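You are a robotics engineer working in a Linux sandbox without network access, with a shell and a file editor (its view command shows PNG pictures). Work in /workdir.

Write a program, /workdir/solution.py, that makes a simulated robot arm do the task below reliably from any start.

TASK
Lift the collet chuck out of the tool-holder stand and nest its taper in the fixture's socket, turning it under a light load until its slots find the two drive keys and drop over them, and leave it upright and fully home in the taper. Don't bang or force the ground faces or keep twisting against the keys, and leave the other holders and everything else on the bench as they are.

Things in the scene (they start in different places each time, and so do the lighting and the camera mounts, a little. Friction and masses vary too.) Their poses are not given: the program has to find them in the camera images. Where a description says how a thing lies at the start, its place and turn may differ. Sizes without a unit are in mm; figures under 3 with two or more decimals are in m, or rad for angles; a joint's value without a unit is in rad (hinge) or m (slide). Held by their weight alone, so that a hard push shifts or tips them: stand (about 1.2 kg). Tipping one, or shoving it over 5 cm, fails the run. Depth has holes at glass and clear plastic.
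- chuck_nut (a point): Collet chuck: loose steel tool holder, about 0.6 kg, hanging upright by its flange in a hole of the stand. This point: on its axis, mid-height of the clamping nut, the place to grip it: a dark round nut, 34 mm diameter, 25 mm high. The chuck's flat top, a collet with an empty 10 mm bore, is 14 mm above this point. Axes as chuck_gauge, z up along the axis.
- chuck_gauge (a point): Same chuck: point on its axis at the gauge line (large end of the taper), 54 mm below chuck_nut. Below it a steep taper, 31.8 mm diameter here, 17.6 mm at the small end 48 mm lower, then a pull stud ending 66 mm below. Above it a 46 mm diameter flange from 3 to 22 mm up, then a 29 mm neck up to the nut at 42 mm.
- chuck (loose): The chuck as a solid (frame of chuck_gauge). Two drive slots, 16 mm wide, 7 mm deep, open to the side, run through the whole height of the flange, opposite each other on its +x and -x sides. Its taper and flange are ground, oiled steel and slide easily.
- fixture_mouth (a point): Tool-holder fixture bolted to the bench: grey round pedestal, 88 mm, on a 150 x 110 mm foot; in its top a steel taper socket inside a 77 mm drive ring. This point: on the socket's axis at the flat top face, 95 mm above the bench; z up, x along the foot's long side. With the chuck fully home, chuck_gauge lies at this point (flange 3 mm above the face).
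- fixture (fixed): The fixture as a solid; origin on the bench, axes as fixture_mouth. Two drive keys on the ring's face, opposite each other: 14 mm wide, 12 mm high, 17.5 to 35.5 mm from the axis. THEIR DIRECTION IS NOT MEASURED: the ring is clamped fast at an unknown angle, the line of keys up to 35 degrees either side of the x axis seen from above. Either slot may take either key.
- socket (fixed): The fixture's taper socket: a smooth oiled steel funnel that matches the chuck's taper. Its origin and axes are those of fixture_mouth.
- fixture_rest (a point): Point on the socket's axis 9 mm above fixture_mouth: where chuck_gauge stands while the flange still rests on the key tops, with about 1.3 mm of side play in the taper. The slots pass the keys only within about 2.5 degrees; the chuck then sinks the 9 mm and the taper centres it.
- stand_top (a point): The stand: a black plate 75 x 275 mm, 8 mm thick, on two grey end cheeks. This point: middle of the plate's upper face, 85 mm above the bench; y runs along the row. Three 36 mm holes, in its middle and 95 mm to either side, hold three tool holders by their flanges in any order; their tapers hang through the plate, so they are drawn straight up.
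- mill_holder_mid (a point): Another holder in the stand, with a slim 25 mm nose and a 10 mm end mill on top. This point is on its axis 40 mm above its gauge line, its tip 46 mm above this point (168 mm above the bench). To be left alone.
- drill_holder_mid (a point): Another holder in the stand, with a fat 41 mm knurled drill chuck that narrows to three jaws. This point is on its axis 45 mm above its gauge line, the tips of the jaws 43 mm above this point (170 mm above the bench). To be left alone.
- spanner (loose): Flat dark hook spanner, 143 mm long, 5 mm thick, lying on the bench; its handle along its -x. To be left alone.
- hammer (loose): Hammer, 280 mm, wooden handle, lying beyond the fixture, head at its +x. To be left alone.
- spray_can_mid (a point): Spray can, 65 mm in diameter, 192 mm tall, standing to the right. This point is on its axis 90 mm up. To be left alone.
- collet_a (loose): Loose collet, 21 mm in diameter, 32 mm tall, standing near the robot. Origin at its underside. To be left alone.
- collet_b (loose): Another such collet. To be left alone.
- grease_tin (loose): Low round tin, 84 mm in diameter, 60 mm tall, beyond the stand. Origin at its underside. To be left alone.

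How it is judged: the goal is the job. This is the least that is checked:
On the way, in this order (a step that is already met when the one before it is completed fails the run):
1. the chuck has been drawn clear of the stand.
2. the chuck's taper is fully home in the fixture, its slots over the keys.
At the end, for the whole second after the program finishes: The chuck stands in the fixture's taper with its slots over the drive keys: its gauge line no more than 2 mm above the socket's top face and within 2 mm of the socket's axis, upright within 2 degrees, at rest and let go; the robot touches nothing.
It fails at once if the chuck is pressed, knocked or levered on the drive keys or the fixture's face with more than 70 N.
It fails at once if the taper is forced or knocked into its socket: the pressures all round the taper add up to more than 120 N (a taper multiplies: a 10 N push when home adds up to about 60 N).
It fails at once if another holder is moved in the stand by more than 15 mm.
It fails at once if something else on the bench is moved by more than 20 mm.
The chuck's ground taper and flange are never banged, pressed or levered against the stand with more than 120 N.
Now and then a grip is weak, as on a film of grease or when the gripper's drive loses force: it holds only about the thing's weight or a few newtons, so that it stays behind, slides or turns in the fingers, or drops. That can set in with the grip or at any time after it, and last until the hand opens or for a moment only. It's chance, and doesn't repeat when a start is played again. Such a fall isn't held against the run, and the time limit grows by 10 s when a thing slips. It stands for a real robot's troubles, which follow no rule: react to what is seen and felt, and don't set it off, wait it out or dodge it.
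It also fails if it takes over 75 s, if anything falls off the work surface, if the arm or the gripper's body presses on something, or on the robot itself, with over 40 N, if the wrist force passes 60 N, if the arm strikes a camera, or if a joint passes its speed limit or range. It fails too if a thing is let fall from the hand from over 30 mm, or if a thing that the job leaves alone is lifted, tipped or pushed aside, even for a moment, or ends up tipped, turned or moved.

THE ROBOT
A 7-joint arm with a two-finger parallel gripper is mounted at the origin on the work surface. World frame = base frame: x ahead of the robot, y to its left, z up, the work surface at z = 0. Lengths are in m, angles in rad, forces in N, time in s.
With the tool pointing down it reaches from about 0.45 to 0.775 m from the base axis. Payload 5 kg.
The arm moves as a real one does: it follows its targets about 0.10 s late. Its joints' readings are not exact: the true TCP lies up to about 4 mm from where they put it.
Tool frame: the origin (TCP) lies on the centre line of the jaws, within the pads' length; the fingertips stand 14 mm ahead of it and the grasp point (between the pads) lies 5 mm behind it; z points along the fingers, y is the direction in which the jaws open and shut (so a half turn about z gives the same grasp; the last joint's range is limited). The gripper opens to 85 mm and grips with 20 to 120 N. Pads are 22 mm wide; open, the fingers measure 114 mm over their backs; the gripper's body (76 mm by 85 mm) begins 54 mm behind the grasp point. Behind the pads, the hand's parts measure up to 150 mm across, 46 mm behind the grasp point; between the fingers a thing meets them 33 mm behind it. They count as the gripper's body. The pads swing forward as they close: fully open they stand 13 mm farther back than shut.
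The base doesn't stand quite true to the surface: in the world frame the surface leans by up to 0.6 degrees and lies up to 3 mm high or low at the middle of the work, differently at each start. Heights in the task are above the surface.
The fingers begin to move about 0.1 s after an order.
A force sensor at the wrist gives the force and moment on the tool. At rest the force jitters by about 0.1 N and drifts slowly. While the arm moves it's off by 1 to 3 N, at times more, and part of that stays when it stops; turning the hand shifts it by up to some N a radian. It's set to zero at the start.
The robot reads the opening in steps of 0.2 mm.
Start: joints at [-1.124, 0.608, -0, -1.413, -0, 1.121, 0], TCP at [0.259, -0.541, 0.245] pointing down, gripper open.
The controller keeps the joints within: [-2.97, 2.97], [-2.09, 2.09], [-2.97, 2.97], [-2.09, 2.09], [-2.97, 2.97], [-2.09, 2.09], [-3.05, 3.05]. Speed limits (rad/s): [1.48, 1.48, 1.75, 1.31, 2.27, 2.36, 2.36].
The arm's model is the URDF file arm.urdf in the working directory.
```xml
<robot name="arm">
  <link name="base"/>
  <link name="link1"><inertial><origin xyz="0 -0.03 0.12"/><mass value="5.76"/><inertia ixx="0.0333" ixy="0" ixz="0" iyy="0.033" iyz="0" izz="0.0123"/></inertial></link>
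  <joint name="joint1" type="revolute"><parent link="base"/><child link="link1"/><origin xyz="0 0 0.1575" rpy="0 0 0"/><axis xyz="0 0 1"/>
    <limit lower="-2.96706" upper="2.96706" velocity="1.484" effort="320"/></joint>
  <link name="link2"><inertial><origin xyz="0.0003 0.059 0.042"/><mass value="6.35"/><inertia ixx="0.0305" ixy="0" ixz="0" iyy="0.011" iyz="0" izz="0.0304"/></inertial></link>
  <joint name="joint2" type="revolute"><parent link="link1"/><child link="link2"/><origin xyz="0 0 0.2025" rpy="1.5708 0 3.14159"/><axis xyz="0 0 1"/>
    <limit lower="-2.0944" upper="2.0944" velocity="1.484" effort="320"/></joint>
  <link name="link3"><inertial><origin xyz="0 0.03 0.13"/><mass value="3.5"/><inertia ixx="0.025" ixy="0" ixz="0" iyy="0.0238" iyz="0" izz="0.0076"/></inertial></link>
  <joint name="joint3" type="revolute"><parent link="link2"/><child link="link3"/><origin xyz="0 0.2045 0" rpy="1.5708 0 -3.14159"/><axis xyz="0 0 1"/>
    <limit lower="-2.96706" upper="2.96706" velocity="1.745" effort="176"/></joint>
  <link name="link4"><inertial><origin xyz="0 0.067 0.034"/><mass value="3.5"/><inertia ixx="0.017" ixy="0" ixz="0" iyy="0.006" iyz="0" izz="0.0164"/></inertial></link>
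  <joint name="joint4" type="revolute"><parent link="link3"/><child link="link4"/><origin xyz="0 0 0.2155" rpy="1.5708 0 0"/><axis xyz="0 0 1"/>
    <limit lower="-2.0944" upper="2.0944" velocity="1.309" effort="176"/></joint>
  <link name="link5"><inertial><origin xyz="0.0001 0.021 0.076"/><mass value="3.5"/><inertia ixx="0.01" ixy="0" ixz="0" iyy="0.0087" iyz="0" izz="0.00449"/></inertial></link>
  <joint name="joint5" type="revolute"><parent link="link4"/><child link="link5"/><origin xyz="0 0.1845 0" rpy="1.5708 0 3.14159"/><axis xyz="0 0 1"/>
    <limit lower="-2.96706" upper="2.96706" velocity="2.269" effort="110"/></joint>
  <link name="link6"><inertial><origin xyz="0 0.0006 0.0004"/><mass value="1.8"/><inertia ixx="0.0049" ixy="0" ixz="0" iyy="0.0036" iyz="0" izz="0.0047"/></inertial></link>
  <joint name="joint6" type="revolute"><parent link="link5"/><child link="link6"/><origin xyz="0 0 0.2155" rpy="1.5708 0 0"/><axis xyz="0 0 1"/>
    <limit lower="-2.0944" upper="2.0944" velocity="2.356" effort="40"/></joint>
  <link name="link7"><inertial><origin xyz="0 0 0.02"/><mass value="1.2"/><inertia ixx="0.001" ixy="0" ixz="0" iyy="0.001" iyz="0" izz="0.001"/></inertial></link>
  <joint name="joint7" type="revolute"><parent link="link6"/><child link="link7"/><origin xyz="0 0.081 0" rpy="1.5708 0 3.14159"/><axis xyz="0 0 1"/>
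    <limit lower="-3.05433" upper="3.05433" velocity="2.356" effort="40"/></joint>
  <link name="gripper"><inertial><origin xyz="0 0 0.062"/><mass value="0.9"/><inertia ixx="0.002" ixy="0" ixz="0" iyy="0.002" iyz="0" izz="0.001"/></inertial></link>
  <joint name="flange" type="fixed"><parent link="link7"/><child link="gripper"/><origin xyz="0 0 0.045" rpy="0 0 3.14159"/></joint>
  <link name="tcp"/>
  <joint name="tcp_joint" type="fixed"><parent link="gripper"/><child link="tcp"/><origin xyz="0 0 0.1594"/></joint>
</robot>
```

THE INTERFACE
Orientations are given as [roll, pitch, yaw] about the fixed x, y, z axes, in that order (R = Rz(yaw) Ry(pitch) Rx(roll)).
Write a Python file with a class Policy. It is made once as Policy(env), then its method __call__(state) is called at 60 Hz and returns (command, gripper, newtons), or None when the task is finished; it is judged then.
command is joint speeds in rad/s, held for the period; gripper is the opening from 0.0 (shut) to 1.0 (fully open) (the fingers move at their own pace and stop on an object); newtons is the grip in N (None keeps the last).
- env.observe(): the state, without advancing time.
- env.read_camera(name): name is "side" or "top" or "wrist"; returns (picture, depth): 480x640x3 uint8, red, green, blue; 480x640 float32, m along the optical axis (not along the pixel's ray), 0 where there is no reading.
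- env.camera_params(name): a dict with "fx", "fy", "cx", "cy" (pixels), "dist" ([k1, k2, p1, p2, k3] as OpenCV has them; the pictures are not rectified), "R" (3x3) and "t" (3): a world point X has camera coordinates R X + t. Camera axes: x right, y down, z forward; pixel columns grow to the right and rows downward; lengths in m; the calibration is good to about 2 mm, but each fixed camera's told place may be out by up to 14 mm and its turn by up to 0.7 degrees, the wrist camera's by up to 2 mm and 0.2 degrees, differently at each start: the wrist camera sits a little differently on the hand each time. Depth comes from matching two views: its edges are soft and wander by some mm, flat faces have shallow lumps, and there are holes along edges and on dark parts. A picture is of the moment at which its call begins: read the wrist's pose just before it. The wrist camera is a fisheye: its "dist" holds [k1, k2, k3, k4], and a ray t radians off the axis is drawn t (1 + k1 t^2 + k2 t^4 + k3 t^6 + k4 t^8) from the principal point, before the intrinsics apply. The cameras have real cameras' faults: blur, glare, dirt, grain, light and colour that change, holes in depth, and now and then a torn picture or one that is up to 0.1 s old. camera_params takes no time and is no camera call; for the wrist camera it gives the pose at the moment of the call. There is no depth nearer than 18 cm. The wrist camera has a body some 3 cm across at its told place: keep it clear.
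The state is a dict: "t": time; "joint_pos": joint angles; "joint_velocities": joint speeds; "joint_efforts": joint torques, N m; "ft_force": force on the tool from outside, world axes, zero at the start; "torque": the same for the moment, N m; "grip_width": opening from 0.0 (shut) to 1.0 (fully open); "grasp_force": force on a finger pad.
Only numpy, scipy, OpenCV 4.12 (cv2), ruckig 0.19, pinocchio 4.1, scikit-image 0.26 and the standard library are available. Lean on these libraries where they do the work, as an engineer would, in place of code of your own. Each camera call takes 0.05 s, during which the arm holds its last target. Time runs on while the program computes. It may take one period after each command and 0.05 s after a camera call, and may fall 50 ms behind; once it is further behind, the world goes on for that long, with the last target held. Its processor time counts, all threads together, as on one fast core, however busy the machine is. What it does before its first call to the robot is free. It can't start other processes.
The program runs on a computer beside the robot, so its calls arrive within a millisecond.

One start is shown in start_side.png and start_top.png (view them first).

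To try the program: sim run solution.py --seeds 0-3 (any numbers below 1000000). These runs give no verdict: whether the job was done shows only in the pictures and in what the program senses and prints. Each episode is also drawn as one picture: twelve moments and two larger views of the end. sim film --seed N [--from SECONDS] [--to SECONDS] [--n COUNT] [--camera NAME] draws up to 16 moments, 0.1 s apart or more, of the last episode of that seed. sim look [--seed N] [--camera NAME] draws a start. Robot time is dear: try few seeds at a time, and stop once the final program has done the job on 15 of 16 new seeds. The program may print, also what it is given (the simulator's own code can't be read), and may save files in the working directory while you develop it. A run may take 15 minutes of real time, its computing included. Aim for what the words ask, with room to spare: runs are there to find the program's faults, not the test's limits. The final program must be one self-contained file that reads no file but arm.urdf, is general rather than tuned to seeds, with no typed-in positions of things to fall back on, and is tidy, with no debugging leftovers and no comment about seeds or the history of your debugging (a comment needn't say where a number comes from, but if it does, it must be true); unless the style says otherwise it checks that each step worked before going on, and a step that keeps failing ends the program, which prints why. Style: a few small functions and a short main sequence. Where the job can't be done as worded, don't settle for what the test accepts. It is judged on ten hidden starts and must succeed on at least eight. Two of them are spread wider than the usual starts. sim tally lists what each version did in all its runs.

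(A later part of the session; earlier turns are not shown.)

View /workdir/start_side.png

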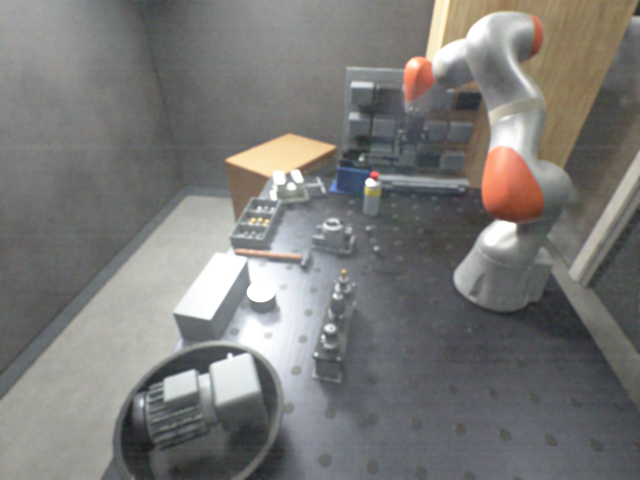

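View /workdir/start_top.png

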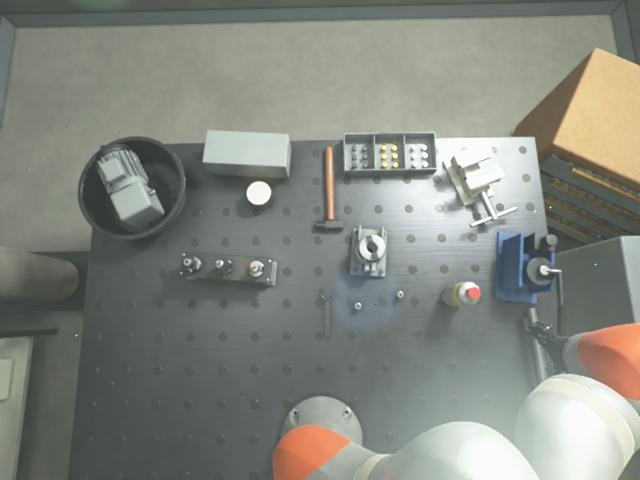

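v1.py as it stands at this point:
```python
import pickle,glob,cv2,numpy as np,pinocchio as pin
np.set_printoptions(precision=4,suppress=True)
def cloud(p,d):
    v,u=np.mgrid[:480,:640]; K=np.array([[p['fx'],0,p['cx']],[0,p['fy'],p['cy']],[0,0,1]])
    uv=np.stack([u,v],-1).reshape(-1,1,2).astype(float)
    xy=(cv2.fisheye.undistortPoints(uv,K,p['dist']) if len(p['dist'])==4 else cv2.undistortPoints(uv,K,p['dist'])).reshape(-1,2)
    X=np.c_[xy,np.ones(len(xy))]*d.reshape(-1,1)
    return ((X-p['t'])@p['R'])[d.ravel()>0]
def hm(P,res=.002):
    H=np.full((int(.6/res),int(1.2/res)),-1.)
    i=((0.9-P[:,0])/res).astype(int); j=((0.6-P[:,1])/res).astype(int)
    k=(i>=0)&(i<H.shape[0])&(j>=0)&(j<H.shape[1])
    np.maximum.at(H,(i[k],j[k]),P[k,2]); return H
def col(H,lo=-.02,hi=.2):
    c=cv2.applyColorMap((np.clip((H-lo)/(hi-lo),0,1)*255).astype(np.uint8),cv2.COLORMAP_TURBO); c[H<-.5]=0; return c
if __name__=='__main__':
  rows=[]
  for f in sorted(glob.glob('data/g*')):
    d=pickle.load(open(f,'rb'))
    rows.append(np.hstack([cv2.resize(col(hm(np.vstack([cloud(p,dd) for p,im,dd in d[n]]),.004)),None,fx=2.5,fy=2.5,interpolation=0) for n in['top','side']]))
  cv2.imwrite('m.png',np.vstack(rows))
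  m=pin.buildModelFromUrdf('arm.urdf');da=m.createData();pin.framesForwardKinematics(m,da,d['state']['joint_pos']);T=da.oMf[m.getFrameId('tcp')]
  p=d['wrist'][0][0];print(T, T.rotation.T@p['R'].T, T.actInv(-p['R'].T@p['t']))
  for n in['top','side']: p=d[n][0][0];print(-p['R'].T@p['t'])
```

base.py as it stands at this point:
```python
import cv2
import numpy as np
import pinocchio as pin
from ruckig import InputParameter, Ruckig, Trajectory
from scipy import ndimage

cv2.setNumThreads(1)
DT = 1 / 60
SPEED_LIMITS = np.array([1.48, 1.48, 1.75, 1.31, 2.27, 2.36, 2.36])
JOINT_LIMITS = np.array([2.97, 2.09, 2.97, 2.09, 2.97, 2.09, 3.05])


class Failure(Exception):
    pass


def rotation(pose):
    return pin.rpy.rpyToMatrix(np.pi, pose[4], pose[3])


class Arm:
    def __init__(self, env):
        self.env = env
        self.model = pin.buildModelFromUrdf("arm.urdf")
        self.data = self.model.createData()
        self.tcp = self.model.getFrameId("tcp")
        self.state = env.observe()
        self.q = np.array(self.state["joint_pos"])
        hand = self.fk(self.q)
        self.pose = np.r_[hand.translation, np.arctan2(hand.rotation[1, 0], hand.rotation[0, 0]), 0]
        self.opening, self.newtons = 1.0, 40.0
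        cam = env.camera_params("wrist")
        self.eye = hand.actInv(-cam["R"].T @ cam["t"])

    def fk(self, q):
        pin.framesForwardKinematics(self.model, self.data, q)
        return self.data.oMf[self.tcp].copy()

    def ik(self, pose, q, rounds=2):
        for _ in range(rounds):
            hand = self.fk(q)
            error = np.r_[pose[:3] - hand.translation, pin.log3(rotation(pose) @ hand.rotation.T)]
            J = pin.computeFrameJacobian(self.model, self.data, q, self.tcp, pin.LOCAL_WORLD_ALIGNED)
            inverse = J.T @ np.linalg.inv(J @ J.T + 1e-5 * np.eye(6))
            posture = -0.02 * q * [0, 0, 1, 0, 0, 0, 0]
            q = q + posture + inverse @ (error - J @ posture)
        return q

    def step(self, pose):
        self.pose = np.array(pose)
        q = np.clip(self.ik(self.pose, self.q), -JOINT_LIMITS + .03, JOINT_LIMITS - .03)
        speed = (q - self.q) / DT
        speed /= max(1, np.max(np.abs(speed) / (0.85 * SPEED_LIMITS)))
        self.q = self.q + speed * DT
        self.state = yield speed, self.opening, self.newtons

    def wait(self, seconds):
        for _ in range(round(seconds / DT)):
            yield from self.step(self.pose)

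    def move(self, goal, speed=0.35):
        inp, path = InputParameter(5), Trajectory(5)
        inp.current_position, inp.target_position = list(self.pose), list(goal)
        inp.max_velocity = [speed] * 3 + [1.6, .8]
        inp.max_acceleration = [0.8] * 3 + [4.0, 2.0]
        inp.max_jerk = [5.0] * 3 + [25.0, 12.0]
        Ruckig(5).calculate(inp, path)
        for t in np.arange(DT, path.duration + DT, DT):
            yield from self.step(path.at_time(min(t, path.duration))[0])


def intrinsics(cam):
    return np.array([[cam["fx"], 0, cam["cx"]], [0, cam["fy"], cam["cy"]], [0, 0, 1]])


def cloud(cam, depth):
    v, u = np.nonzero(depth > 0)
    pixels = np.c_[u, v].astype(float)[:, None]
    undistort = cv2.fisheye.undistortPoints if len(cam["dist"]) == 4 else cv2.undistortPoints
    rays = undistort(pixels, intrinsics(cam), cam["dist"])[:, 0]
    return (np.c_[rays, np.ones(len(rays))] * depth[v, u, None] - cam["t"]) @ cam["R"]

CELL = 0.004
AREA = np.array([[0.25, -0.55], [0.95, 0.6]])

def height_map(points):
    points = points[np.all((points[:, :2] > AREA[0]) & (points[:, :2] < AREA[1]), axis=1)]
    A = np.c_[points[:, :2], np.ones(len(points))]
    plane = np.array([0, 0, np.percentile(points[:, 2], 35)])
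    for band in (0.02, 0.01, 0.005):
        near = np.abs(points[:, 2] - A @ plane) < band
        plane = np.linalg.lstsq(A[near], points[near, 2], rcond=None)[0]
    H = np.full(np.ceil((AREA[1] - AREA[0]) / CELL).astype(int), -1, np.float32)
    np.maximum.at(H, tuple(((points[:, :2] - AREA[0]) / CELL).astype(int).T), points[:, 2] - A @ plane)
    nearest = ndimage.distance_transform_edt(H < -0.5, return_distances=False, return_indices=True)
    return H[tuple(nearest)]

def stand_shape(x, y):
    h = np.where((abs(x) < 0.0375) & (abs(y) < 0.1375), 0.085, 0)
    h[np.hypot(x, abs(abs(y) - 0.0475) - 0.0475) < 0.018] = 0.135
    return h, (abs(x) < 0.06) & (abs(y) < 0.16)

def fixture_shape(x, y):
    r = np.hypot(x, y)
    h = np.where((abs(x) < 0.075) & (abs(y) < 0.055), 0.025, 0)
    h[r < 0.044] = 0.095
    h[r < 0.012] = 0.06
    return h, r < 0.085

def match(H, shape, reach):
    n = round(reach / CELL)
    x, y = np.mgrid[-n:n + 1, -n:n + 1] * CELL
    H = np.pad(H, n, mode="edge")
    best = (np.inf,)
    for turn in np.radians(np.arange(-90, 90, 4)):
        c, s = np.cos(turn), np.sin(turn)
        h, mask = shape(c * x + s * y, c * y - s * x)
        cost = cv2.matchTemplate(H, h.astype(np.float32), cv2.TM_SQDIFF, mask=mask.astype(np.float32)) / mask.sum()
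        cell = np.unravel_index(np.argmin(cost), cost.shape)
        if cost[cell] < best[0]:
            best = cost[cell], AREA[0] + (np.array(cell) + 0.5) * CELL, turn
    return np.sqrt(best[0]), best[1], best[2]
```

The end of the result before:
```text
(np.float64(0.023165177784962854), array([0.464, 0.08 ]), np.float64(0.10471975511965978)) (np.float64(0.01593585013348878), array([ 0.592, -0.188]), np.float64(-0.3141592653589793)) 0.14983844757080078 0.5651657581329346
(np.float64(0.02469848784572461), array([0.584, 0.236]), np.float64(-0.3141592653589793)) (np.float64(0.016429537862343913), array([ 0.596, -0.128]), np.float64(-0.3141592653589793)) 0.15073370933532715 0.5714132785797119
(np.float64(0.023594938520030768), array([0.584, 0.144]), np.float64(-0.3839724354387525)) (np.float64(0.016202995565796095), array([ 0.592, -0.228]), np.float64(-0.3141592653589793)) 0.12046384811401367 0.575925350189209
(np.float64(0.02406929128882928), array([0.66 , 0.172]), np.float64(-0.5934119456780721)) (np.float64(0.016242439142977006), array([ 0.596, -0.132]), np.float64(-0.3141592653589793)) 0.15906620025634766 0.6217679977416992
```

```bash
cd /workdir; sim run grab2.py --seeds 0-3; cat > v2.py <<'E'
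import pickle,glob,cv2,numpy as np
for i,f in enumerate(sorted(glob.glob('data/w*'))):
    d=pickle.load(open(f,'rb')); r=d['rec'][::2]
    ims=[x[2][:,:,::-1] for x in r]
    cv2.imwrite(f'w{i}.png',np.vstack([np.hstack([ims[0],ims[1],ims[2]]),np.hstack([ims[4],ims[5],ims[6]]),np.hstack([ims[7]]+[cv2.applyColorMap(np.clip((r[k][3]-.17)/.27*255,0,255).astype(np.uint8),cv2.COLORMAP_TURBO) for k in (1,4)])]))
E
python3 v2.py
```

View /workdir/w0.png

```text
seed 0: ran (18.17 s, 0.45 s of it while the program computed)
  peaks (forces smoothed over 0.04 s; joint_speed as a share of its limit): {'wrist_N': 2.27, 'joint_speed': 0.7}
  printed:
    [0.66  0.172] -0.5934119456780721 [ 0.6   -0.132] -0.3839724354387525
    [ 1.23159529e-04 -3.85154132e-05 -2.78472794e-04 -2.42056677e-05
      2.86842705e-04 -5.19593366e-05 -7.40923552e-05]
seed 1: ran (18.04 s, 0.34 s of it while the program computed)
  peaks (forces smoothed over 0.04 s; joint_speed as a share of its limit): {'wrist_N': 2.37, 'joint_speed': 0.7}
  printed:
    [0.588 0.148] -0.3839724354387525 [ 0.592 -0.232] -0.3141592653589793
    [ 5.35662423e-04 -5.41586651e-06 -7.73744198e-04  9.55379992e-06
      5.60852025e-04  1.46382329e-05 -3.97623734e-04]
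seed 2: ran (18.66 s, 0.66 s of it while the program computed)
  peaks (forces smoothed over 0.04 s; joint_speed as a share of its limit): {'wrist_N': 2.25, 'joint_speed': 0.7}
  printed:
    [0.584 0.236] -0.3141592653589793 [ 0.596 -0.128] -0.3141592653589793
    [ 3.90678121e-04 -3.04153661e-06 -5.88425161e-04  1.35950042e-06
      4.35865093e-04  5.59366724e-05 -2.48518063e-04]
seed 3: ran (18.39 s, 0.44 s of it while the program computed)
  peaks (forces smoothed over 0.04 s; joint_speed as a share of its limit): {'wrist_N': 2.31, 'joint_speed': 0.7}
  printed:
    [0.464 0.08 ] 0.10471975511965978 [ 0.592 -0.184] -0.3141592653589793
    [ 3.20984907e-03 -3.22862347e-05 -3.69157645e-03 -2.49136212e-05
      1.28784148e-03 -5.16823820e-06 -1.12147478e-03]
seed 0 drawn, picture: /workdir/pics/film_8_0.png
seed 1 drawn, picture: /workdir/pics/film_8_1.png
seed 2 drawn, picture: /workdir/pics/film_8_2.png
seed 3 drawn, picture: /workdir/pics/film_8_3.png
4 run
```

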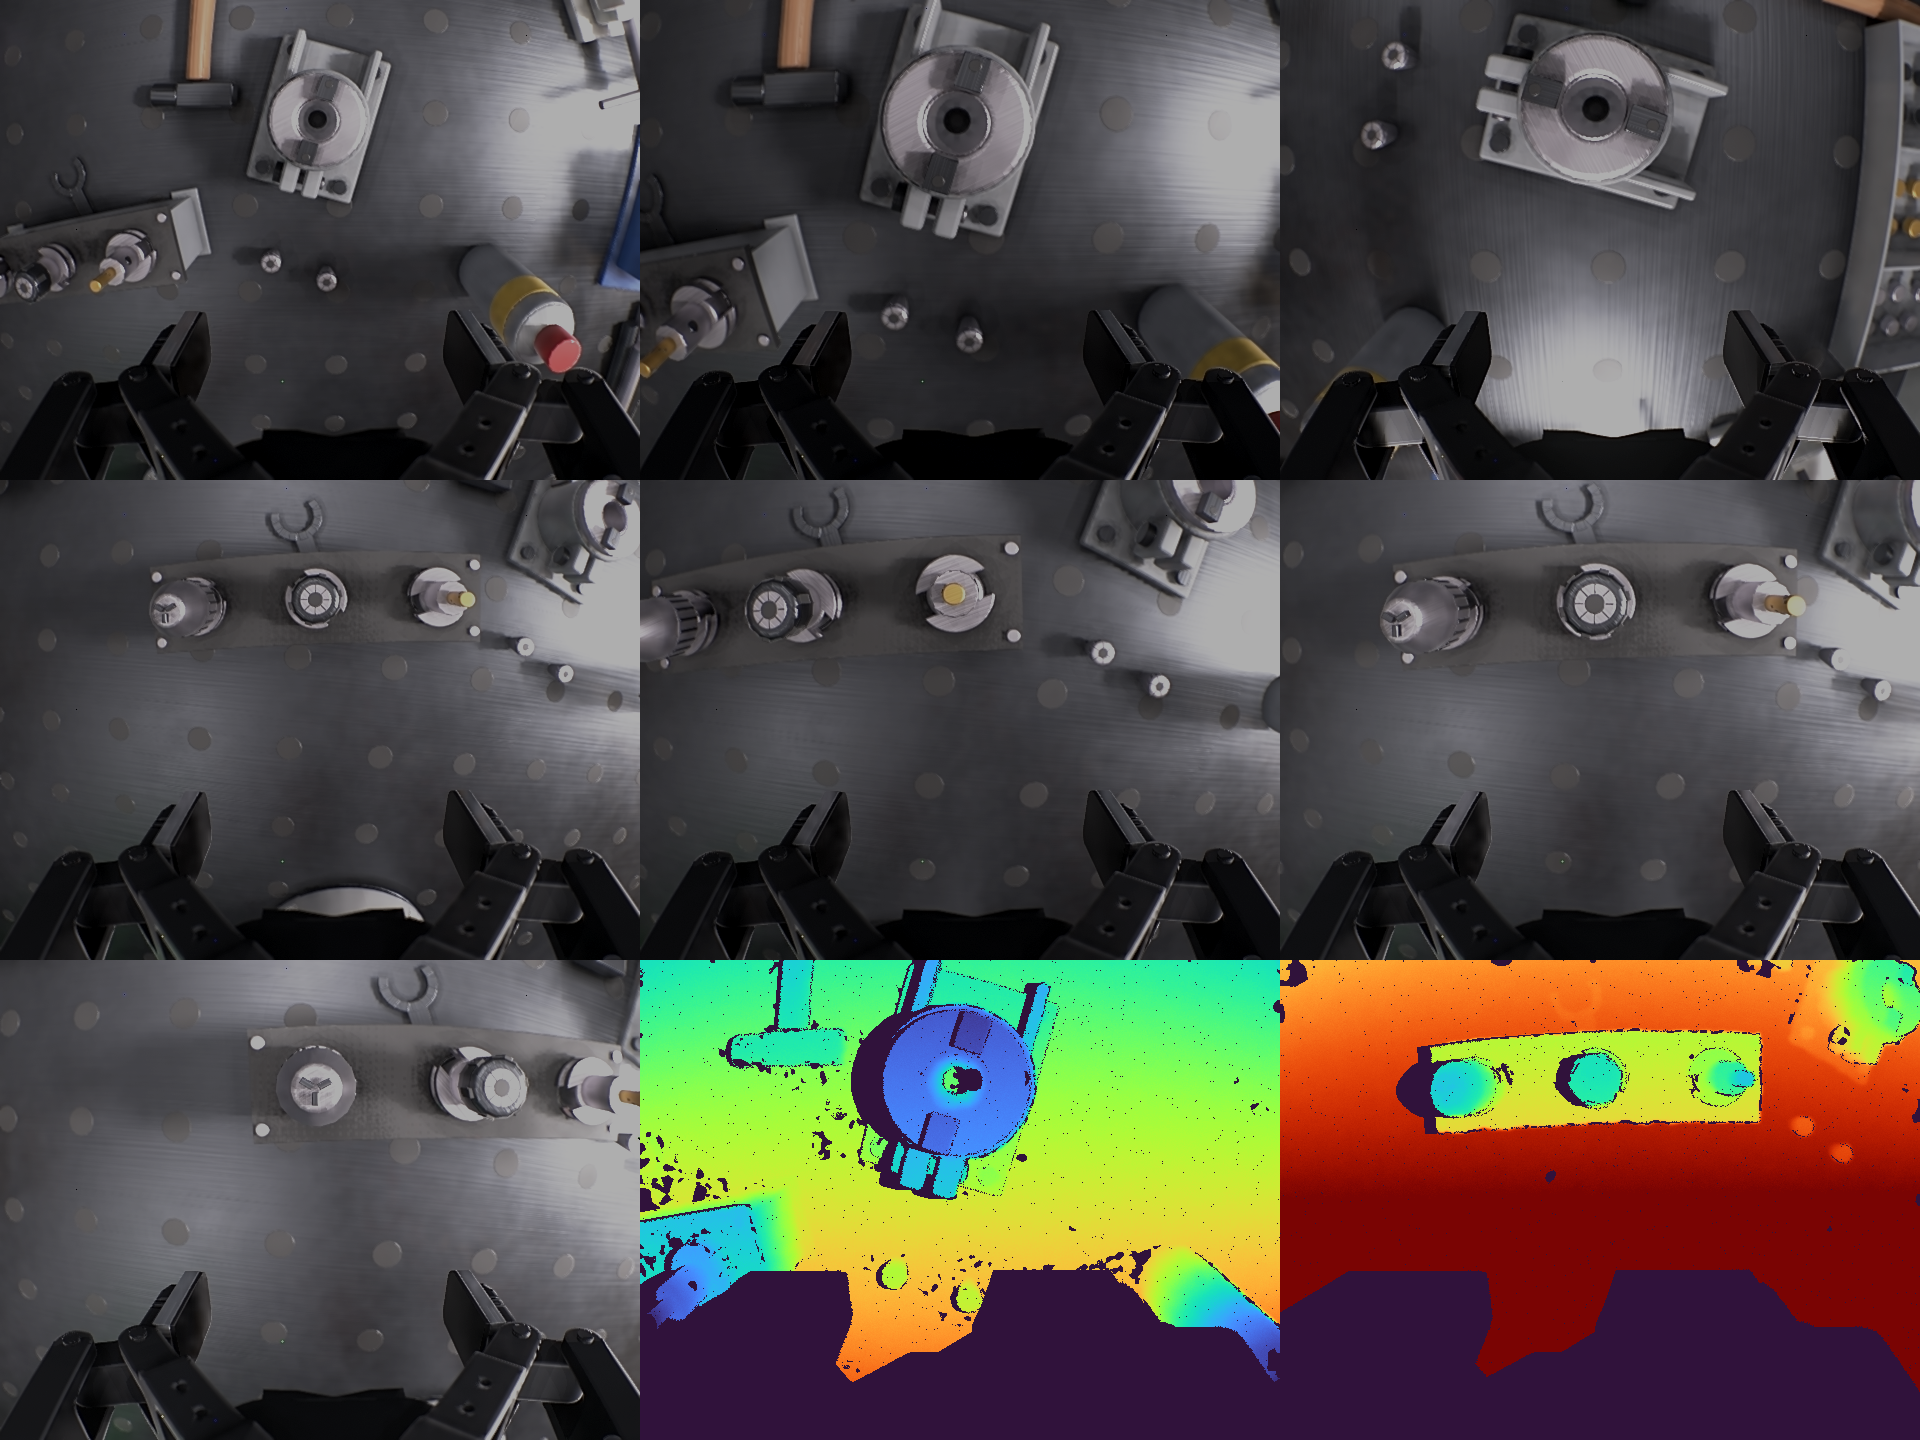

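```bash
cd /workdir; cat > v3.py <<'E'
from base import *
import pickle,glob
from v1 import col
def project(cam,P):
    X=P.reshape(-1,3)@cam['R'].T+cam['t']
    return cv2.fisheye.distortPoints((X[:,:2]/X[:,2:])[:,None],intrinsics(cam),cam['dist']).reshape(*P.shape[:-1],2).astype(np.float32)
def ortho(cam,im,c,half=.05,n=240):
    x,y=np.meshgrid(np.linspace(half,-half,n),np.linspace(half,-half,n),indexing='ij')
    return cv2.remap(im,project(cam,np.stack([x+c[0],y+c[1],0*x+c[2]],-1)),None,cv2.INTER_CUBIC)[:,:,::-1]
def hmap(P,c,half=.05,n=240):
    m=n//2;H=np.full((m,m),-1.);ij=((c[:2]+half-P[:,:2])/(2*half)*m).astype(int);k=((ij>=0)&(ij<m)).all(1)
    np.maximum.at(H,tuple(ij[k].T),P[k,2]);return cv2.resize(H,(n,n),interpolation=0)
if __name__=='__main__':
  R=[];R2=[]
  for i,f in enumerate(sorted(glob.glob('data/w*'))):
    d=pickle.load(open(f,'rb')); r=d['rec'][::2]
    c=np.r_[d['F'],.095]
    R.append(np.hstack([ortho(x[1],x[2],c) for x in r[1:4]]+[col(hmap(cloud(x[1],x[3]),c),.08,.115) for x in r[0:4]]))
    cs=[np.r_[d['S']+k*.095*np.array([-np.sin(d['sa']),np.cos(d['sa'])]),.104] for k in(-1,0,1)]
    R2.append(np.hstack([ortho(x[1],x[2],c,.04) for x,c in zip(r[5:],cs)]+[col(hmap(cloud(x[1],x[3]),c,.04),.08,.18) for x,c in zip(r[5:],cs)]))
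  cv2.imwrite('m.png',np.vstack(R));cv2.imwrite('m2.png',np.vstack(R2))
E
python3 v3.py
```

View /workdir/m.png

View /workdir/m2.png

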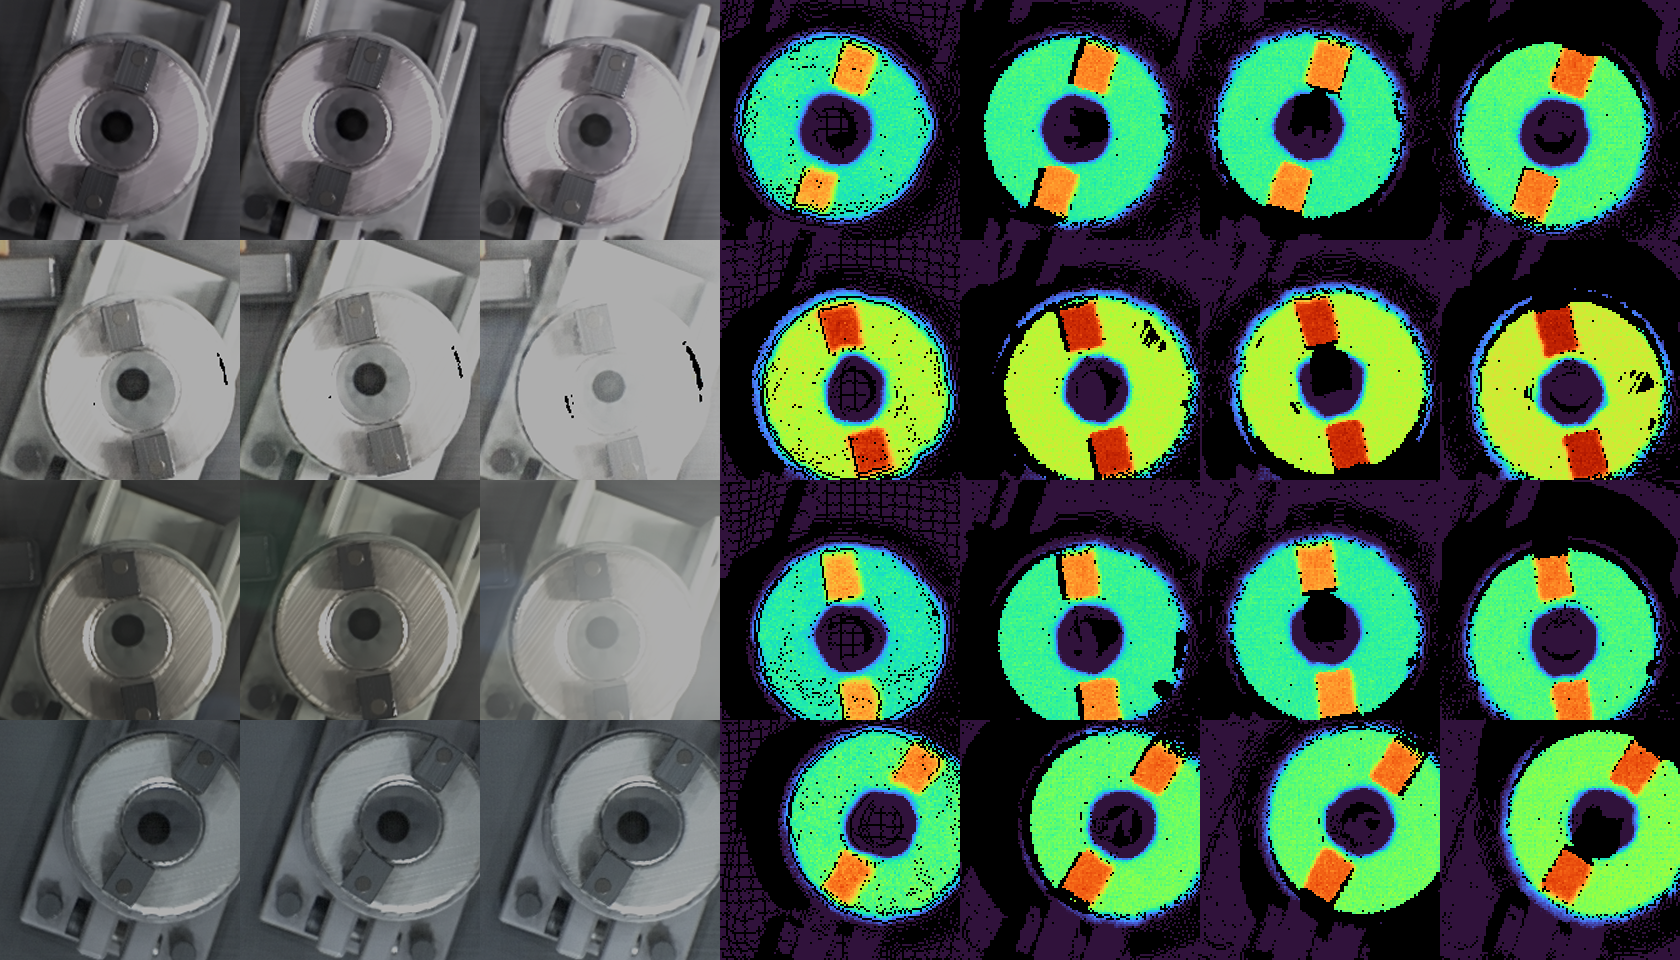

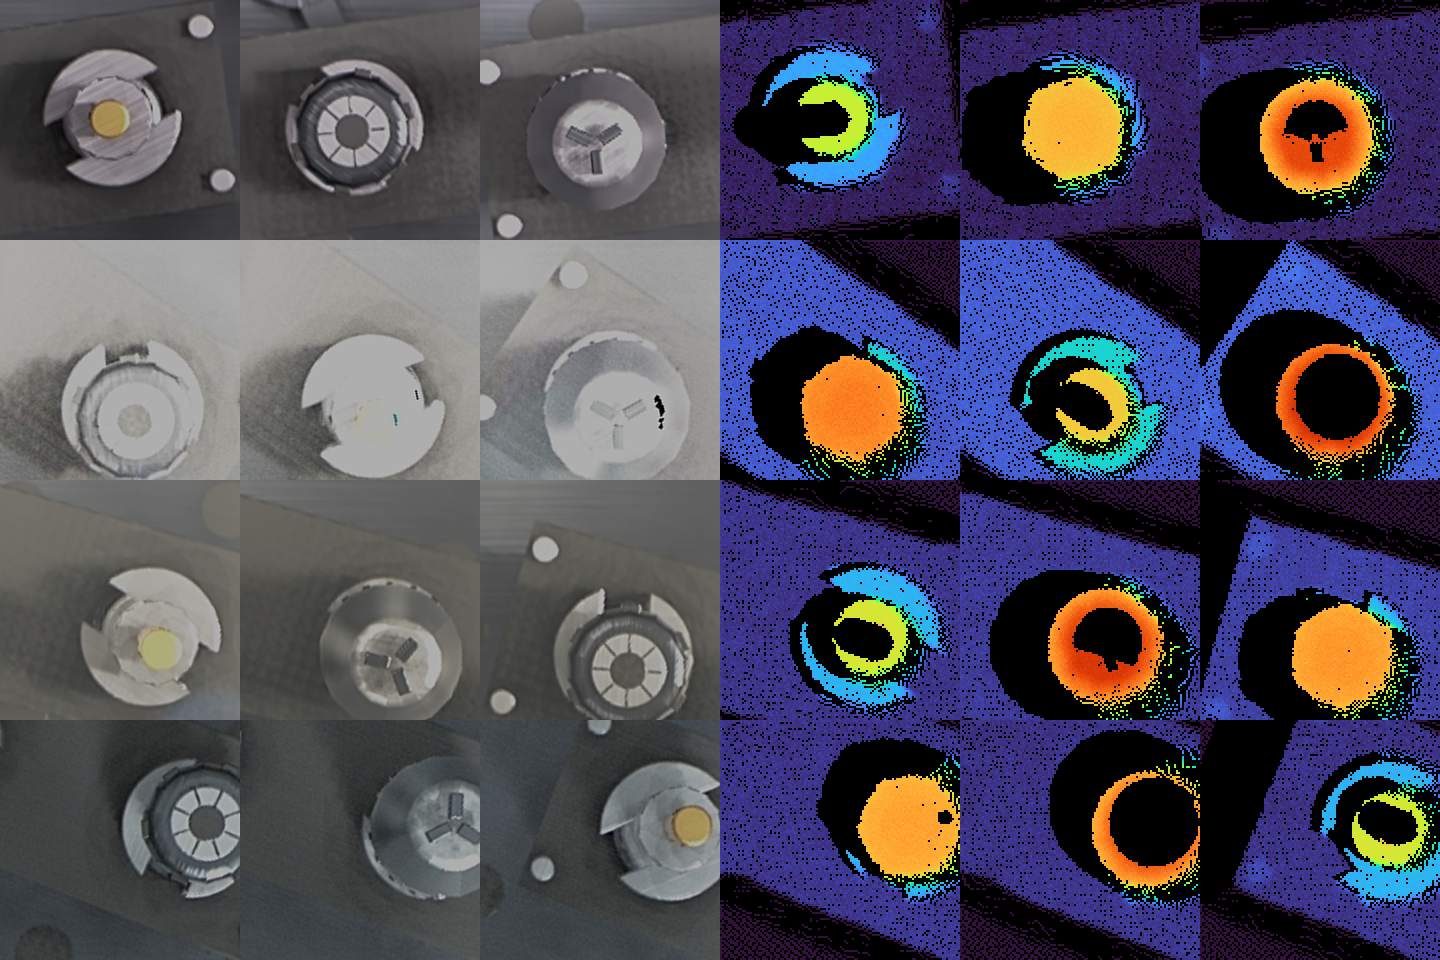

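```bash
cd /workdir; python3 - <<'E'
s=open('base.py').read()
s=s.replace("return pin.rpy.rpyToMatrix(np.pi, pose[4], pose[3])","return pin.exp3(np.r_[pose[4:], 0]) @ pin.rpy.rpyToMatrix(np.pi, 0, pose[3])")
s=s.replace("hand.rotation[0, 0]), 0]","hand.rotation[0, 0]), 0, 0]").replace("(5)","(6)").replace("[1.6, .8]","[1.8, .8, .8]").replace("[4.0, 2.0]","[5.0, 2.0, 2]").replace("[25.0, 12.0]","[30.0, 12.0, 12]")
open('base.py','w').write(s)
E
cat base.py > exp1.py; cat >> exp1.py <<'E'
import pickle,time
REC=[];LOG=[];TAG=['']
def snap(arm,tag=''):
    cam=arm.env.camera_params('wrist'); im,d=arm.env.read_camera('wrist'); REC.append((tag,cam,im,d,arm.state,arm.pose.copy())); return cam,im,cloud(cam,d)
def wrap(a,c=0): return (a-c+np.pi/2)%np.pi-np.pi/2+c
def bench(P):
    P=P[abs(P[:,2])<.02][::7]; A=np.c_[P[:,:2],np.ones(len(P))]; pl=np.array([0,0,np.median(P[:,2])])
    for b in(.008,.003,.002):
        k=abs(P[:,2]-A@pl)<b; pl=np.linalg.lstsq(A[k],P[k,2],rcond=None)[0]
    return pl
def near(P,c,r): return P[np.hypot(*(P[:,:2]-c[:2]).T)<r]
def keys(P,c):
    Q=near(P,c,.06); z=np.median(Q[abs(Q[:,2]-.095)<.012,2]); K=Q[abs(Q[:,2]-z-.012)<.003]
    m=K.mean(0); u=np.linalg.svd(K[:,:2]-m[:2],full_matrices=False)[2][0]; s=(K[:,:2]-m[:2])@u>0
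    a,b=K[s].mean(0),K[~s].mean(0)
    return np.r_[(a+b)[:2]/2,z],np.arctan2(*(a-b)[1::-1])
def top(P,c):
    c=c.copy()
    for r in(.035,.024,.022):
        Q=near(P,c,r); Q=Q[abs(Q[:,2]-c[2])<(.008 if r>.03 else .002)]; c=np.r_[Q[:,:2].mean(0),np.median(Q[:,2])]
    return c,len(Q)
def project(cam,P):
    X=P.reshape(-1,3)@cam['R'].T+cam['t']
    return cv2.fisheye.distortPoints((X[:,:2]/X[:,2:])[:,None],intrinsics(cam),cam['dist']).reshape(*P.shape[:-1],2).astype(np.float32)
def slots(views,cs):
    ang=np.radians(np.arange(360)); r=np.linspace(.0185,.022,8)[:,None]; x,y=r*np.cos(ang),r*np.sin(ang); G=[];W=[]
    for (cam,im,P),c in zip(views,cs):
        X=np.stack([x+c[0],y+c[1],0*x+c[2]-.046],-1); g=cv2.remap(im.mean(2).astype(np.float32),project(cam,X),None,1)
        ray=-cam['R'].T@cam['t']-X; ray/=ray[...,2:]
        w=np.all([np.linalg.norm((X+ray*h-c)[...,:2],axis=-1)>.018 for h in(.019,.03,.044)],0)
        G.append(((g-g[w].mean())/g[w].std())*w);W.append(w)
    G=np.sum(G,0);W=np.sum(W,0)
    sc=[-(G*m).sum()/np.sqrt((W*m).sum()+1) for a in ang[:180] for m in [abs(y*np.cos(a)-x*np.sin(a))<.008]]
    return ang[np.argmax(sc)]
def orbit(arm,c,z,tag):
    az=np.arctan2(c[1],c[0]); V=[]
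    for d in np.array([-1,0,1])*2*np.pi/3*(1 if arm.pose[3]<az else -1):
        yield from arm.move(np.r_[c[:2],z,az+d,0,0]); yield from arm.wait(.3); V.append(snap(arm,tag))
    return V
def tare(arm):
    yield from arm.wait(.25); F=[]
    for _ in range(10):
        yield from arm.step(arm.pose); F.append(arm.state['ft_force'])
    return np.mean(F,0)
def up(arm,z):
    p=arm.pose.copy();p[2]=z; yield from arm.move(p)
def main(arm):
    env=arm.env
    cam=env.camera_params('top'); H=height_map(cloud(cam,env.read_camera('top')[1]))
    _,S,sa=match(H,stand_shape,.17); _,F,fa=match(H,fixture_shape,.09)
    yield from up(arm,.28)
    yield from arm.move(np.r_[F,.28,np.arctan2(F[1],F[0])-2.09,0,0])
    V=yield from orbit(arm,F,.175,'F')
    ks=[keys(v[2],F) for v in V]; pl=np.mean([bench(v[2]) for v in V],0)
    for k,v in zip(ks,V): print(k[0]*1000,np.degrees(wrap(k[1])),bench(v[2]))
    M=np.mean([k[0] for k in ks],0); ka=np.mean([wrap(k[1],ks[0][1]) for k in ks]); nF=np.r_[-pl[:2],1]
    yield from up(arm,.26)
    yield from arm.move(np.r_[S,.26,sa+0,0,0]); yield from arm.wait(.3); P=snap(arm,'S')[2]
    zt=bench(P)@np.r_[S,1]+.15
    cs=[np.r_[S+k*.095*np.array([-np.sin(sa),np.cos(sa)]),zt] for k in(-1,0,1)]
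    n=[(abs(near(P,c,.04)[:,2]-zt)<.003).sum() for c in cs]; print(n)
    C=top(P,cs[np.argmax(n)])[0]
    V=yield from orbit(arm,C,C[2]+.065,'C')
    cs=[top(v[2],C)[0] for v in V]; pl=np.mean([bench(v[2]) for v in V],0);nC=np.r_[-pl[:2],1]
    for c,v in zip(cs,V): print(c*1000,bench(v[2]))
    C=np.mean(cs,0); sl=wrap(slots(V,cs),np.arctan2(C[1],C[0])); print('slots',np.degrees(sl),'keys',np.degrees(ka),arm.state['t'])
    def at(c,n,h,yaw): return np.r_[c+n*h,yaw,-n[1],n[0]]
    arm.opening=.75
    yield from arm.move(at(C,nC,.05,sl))
    yield from arm.move(at(C,nC,-.017,sl),.1)
    TAG[0]='grip';f0=yield from tare(arm)
    arm.opening,arm.newtons=0,70
    yield from arm.wait(.9); snap(arm,'G'); TAG[0]='lift'
    yield from arm.move(at(C,nC,-.007,sl),.03)
    f1=yield from tare(arm); print('w',f1-f0,arm.state['grip_width']*85,arm.state['grasp_force']); snap(arm,'G')
    yield from arm.move(at(C,nC,.06,sl),.1)
    yield from up(arm,.30);TAG[0]='carry'
    yaw=wrap(ka,np.arctan2(M[1],M[0]))-np.radians(12)
    yield from arm.move(at(M,nF,.30-M[2],yaw),.25)
    yield from arm.move(at(M,nF,.051+.085,yaw),.2)
    f0=yield from tare(arm);snap(arm,'G');TAG[0]='down'
    yield from arm.move(at(M,nF,.051+.016,yaw),.04)
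    f0=yield from tare(arm);snap(arm,'G');TAG[0]='touch'
    def push(v,lim,T):
        v=np.r_[v,np.zeros(6-len(v))];p0=arm.pose.copy()
        for _ in range(int(T*60)):
            if -(arm.state['ft_force']-f0)@v[:3]/np.linalg.norm(v[:3])>lim: break
            yield from arm.step(arm.pose+v*DT)
        print(TAG[0],(arm.fk(arm.state['joint_pos']).translation-M)*1000-[0,0,51],arm.state['ft_force']-f0)
    yield from push(-nF*.003,7,4); yield from arm.wait(.6);snap(arm,'G')
    p=arm.pose+[0,0,.001,0,0,0]; R=rotation(p)
    for d in(R[:,0],-R[:,0],R[:,1],-R[:,1]):
        TAG[0]='back';yield from arm.move(p); f0=yield from tare(arm);TAG[0]='probe'
        yield from push(d*.002,3,2)
    TAG[0]='back';yield from arm.move(p); f0=yield from tare(arm);TAG[0]='touch'
    yield from push(-nF*.002,5,2); yield from arm.wait(.3);TAG[0]='turn'
    for _ in range(60*5):
        yield from arm.step(arm.pose+np.array([0,0,0,np.radians(5),0,0])*DT)
        if (arm.state['ft_force']-f0)[2]<1.5: break
    print('turned',np.degrees(arm.pose[3]-yaw));snap(arm,'G')
    yield from arm.move(arm.pose+[0,0,0,np.radians(1.5),0,0]);TAG[0]='seat'
    yield from push(-nF*.003,4,4); yield from arm.wait(.5);TAG[0]='open';snap(arm,'G')
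    arm.opening=.75; yield from arm.wait(.8)
    yield from up(arm,.24); yield from arm.wait(.3); print(top(snap(arm,'E')[2],M+[0,0,.072])[0]-M)
class Policy:
    def __init__(s,env): s.arm=Arm(env);s.g=main(s.arm); s.started=False
    def __call__(s,state):
        LOG.append((TAG[0],state,s.arm.pose.copy()))
        try:
            r=s.g.send(state if s.started else None); s.started=True; return r
        except Exception as e:
            print(repr(e)); f=f'data/e{int(time.time()*1000)}.pkl';print(f);pickle.dump((REC,LOG),open(f,'wb')); return None
E
sim run exp1.py --seeds 0-2
```

```text
seed 0: ran (50.82 s, 0.5 s of it while the program computed)
  peaks (forces smoothed over 0.04 s; joint_speed as a share of its limit): {'wrist_N': 8.89, 'joint_speed': 0.85}
  printed:
    [ 586.17619314 -135.76543606   98.45448055] 13.489179407715826 [-0.0007724   0.00045726  0.00468899]
    [ 588.1755543  -139.15746055   98.04243792] 13.470540529732018 [-0.00294876  0.00327606  0.00598791]
    [ 590.31981951 -135.35566286   98.04865813] 13.806145431485273 [-0.00475978  0.00048804  0.00667478]
    [np.int64(1365), np.int64(56), np.int64(580)]
    [590.21428795  90.93405922 154.28192421] [0.00135545 0.00122785 0.00477045]
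    [593.52642776  89.11287213 153.82972185] [-0.00189853  0.00289861  0.00602371]
    [593.37189706  93.05927196 153.76988742] [-0.00257641 -0.00026509  0.00669168]
    slots 6.999999999999997 keys 13.588621789644375 16.9583
    w [ 0.08079961  0.16583618 -7.06457073] 32.08103044496487 69.8742663860321
    touch [ 0.0193461  -0.04721809  8.6153937 ] [-1.12788194  0.1880201   7.6421879 ]
    probe [2.44298055 0.04788899 9.09578755] [-3.03330774 -0.14936373  0.89043584]
    probe [-2.6545866  -0.16133132  9.30319846] [ 3.15396415 -0.31861009  0.22705082]
    probe [ 7.62163808e-03 -2.20636204e+00  9.15966022e+00] [-0.02836183  3.07991912  0.72177076]
    probe [-0.08992896  1.47884361  9.20064199] [-0.13255161 -3.12173143  0.05798679]
    touch [-8.18265538e-03 -5.30669233e-02  8.68299259e+00] [-0.90407413  0.26777835  5.47139708]
    turned 9.583333333333359
    seat [ 0.04586571 -0.16258914 -0.76570627] [ 0.24114374 -1.50150701  4.16799401]
    [ 0.00131175 -0.00226155  0.06680565]
    StopIteration()
    data/e1799221102026.pkl
seed 1: ran (49.82 s, 0.53 s of it while the program computed)
  peaks (forces smoothed over 0.04 s; joint_speed as a share of its limit): {'wrist_N': 8.72, 'joint_speed': 0.85}
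  printed:
    [ 598.80005464 -249.04156598   95.16059104] -32.42055022754564 [-0.01073563 -0.00402702  0.00557116]
    [ 599.44715122 -249.6851673    94.68511829] -32.47241223896839 [-0.0123641  -0.00440622  0.006049  ]
    [ 599.51812728 -248.41283992   94.72104019] -32.36038164459353 [-0.01150717 -0.00495986  0.00539682]
    [np.int64(1606), np.int64(383), np.int64(56)]
    [556.5005333   36.20218783 149.56300155] [-0.00890599 -0.00328258  0.005322  ]
    [558.23286206  36.28040843 149.05319308] [-0.01016192 -0.00435654  0.00556996]
    [556.84758977  37.84354827 149.01272447] [-0.00959498 -0.0047648   0.00521724]
    slots -23.999999999999993 keys -32.41778137036918 16.8
    w [-0.01381458  0.11909889 -6.66902043] 32.08103044496487 69.85482931137085
    touch [ 0.65517465  0.33010559 12.11921881] [-0.86707026  0.28860185  7.71945919]
    probe [ 2.55641138 -1.60242192 12.54948454] [-2.53063931  1.75701962  1.46751843]
    probe [-1.05172823  1.89388442 12.70063009] [ 2.13659151 -2.34176021  0.61974467]
    probe [-0.66409185 -0.90064359 12.68656939] [2.23125759 2.18074785 0.14082056]
    probe [ 1.83484532  1.61483261 12.56034538] [-1.9387778  -2.4476706   0.54663694]
    touch [ 0.60378937  0.31443625 12.17334321] [-0.68482051  0.10377271  5.07233681]
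    turned 10.083333333333218
    seat [0.55873409 0.2135826  2.64142171] [ 0.330411   -0.67934605  4.39794516]
    [ 0.00127192 -0.00064863  0.06664116]
    StopIteration()
    data/e1799221104672.pkl
seed 2: ran (49.17 s, 0.5 s of it while the program computed)
  peaks (forces smoothed over 0.04 s; joint_speed as a share of its limit): {'wrist_N': 8.65, 'joint_speed': 0.85}
  printed:
    [ 579.69644858 -128.38825097   93.3715721 ] 8.853268497194223 [-0.00259608  0.00436519  0.00022433]
    [ 580.33483408 -132.04358726   92.90057981] 8.86804210235618 [-1.19001517e-03  9.32854797e-05 -1.54086359e-03]
    [ 583.39080592 -129.36199585   92.95608681] 8.8625234646319 [ 0.001151    0.00397491 -0.00246802]
    [np.int64(67), np.int64(488), np.int64(1747)]
    [593.95878981 320.48197148 150.93369153] [0.00070694 0.00227585 0.00027348]
    [597.17263518 319.3603183  150.39557138] [ 0.00445027 -0.00024977 -0.00169591]
    [596.72305841 323.29425628 150.37173513] [ 0.00353772  0.00402833 -0.0025729 ]
    slots -3.1805546814635168e-15 keys 8.861278021394106 16.7667
    w [-0.01579342 -0.03144978 -6.60680297] 32.08103044496487 69.84872460365295
    touch [-0.0475404  -0.16152122  8.32031579] [-1.05945398  0.35855383  7.82925139]
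    probe [ 2.93943328 -0.29704488  8.91967955] [-3.03390043  0.42437217  4.81778193]
    probe [-3.30626225e+00 -6.95431430e-03  9.21116065e+00] [ 3.04673268 -0.20813024  5.92541788]
    probe [-0.07663294 -1.88802716  9.05229747] [ 0.93927688  2.96637248 -0.40296483]
    probe [0.10348802 1.41588046 9.10035802] [-0.35892605 -3.15335611  0.37610841]
    touch [ 0.12077543 -0.143939    8.97252299] [-0.62792196  0.08413742  5.27831116]
    turned 8.666666666666657
    seat [ 0.09667156 -0.36192112  7.99015796] [-0.9873419  -2.92302979  4.16158455]
    [-0.00010844 -0.0027791   0.06561674]
    StopIteration()
    data/e1799221097650.pkl
seed 0 drawn, picture: /workdir/pics/film_11_0.png
seed 1 drawn, picture: /workdir/pics/film_11_1.png
seed 2 drawn, picture: /workdir/pics/film_11_2.png
3 run
```

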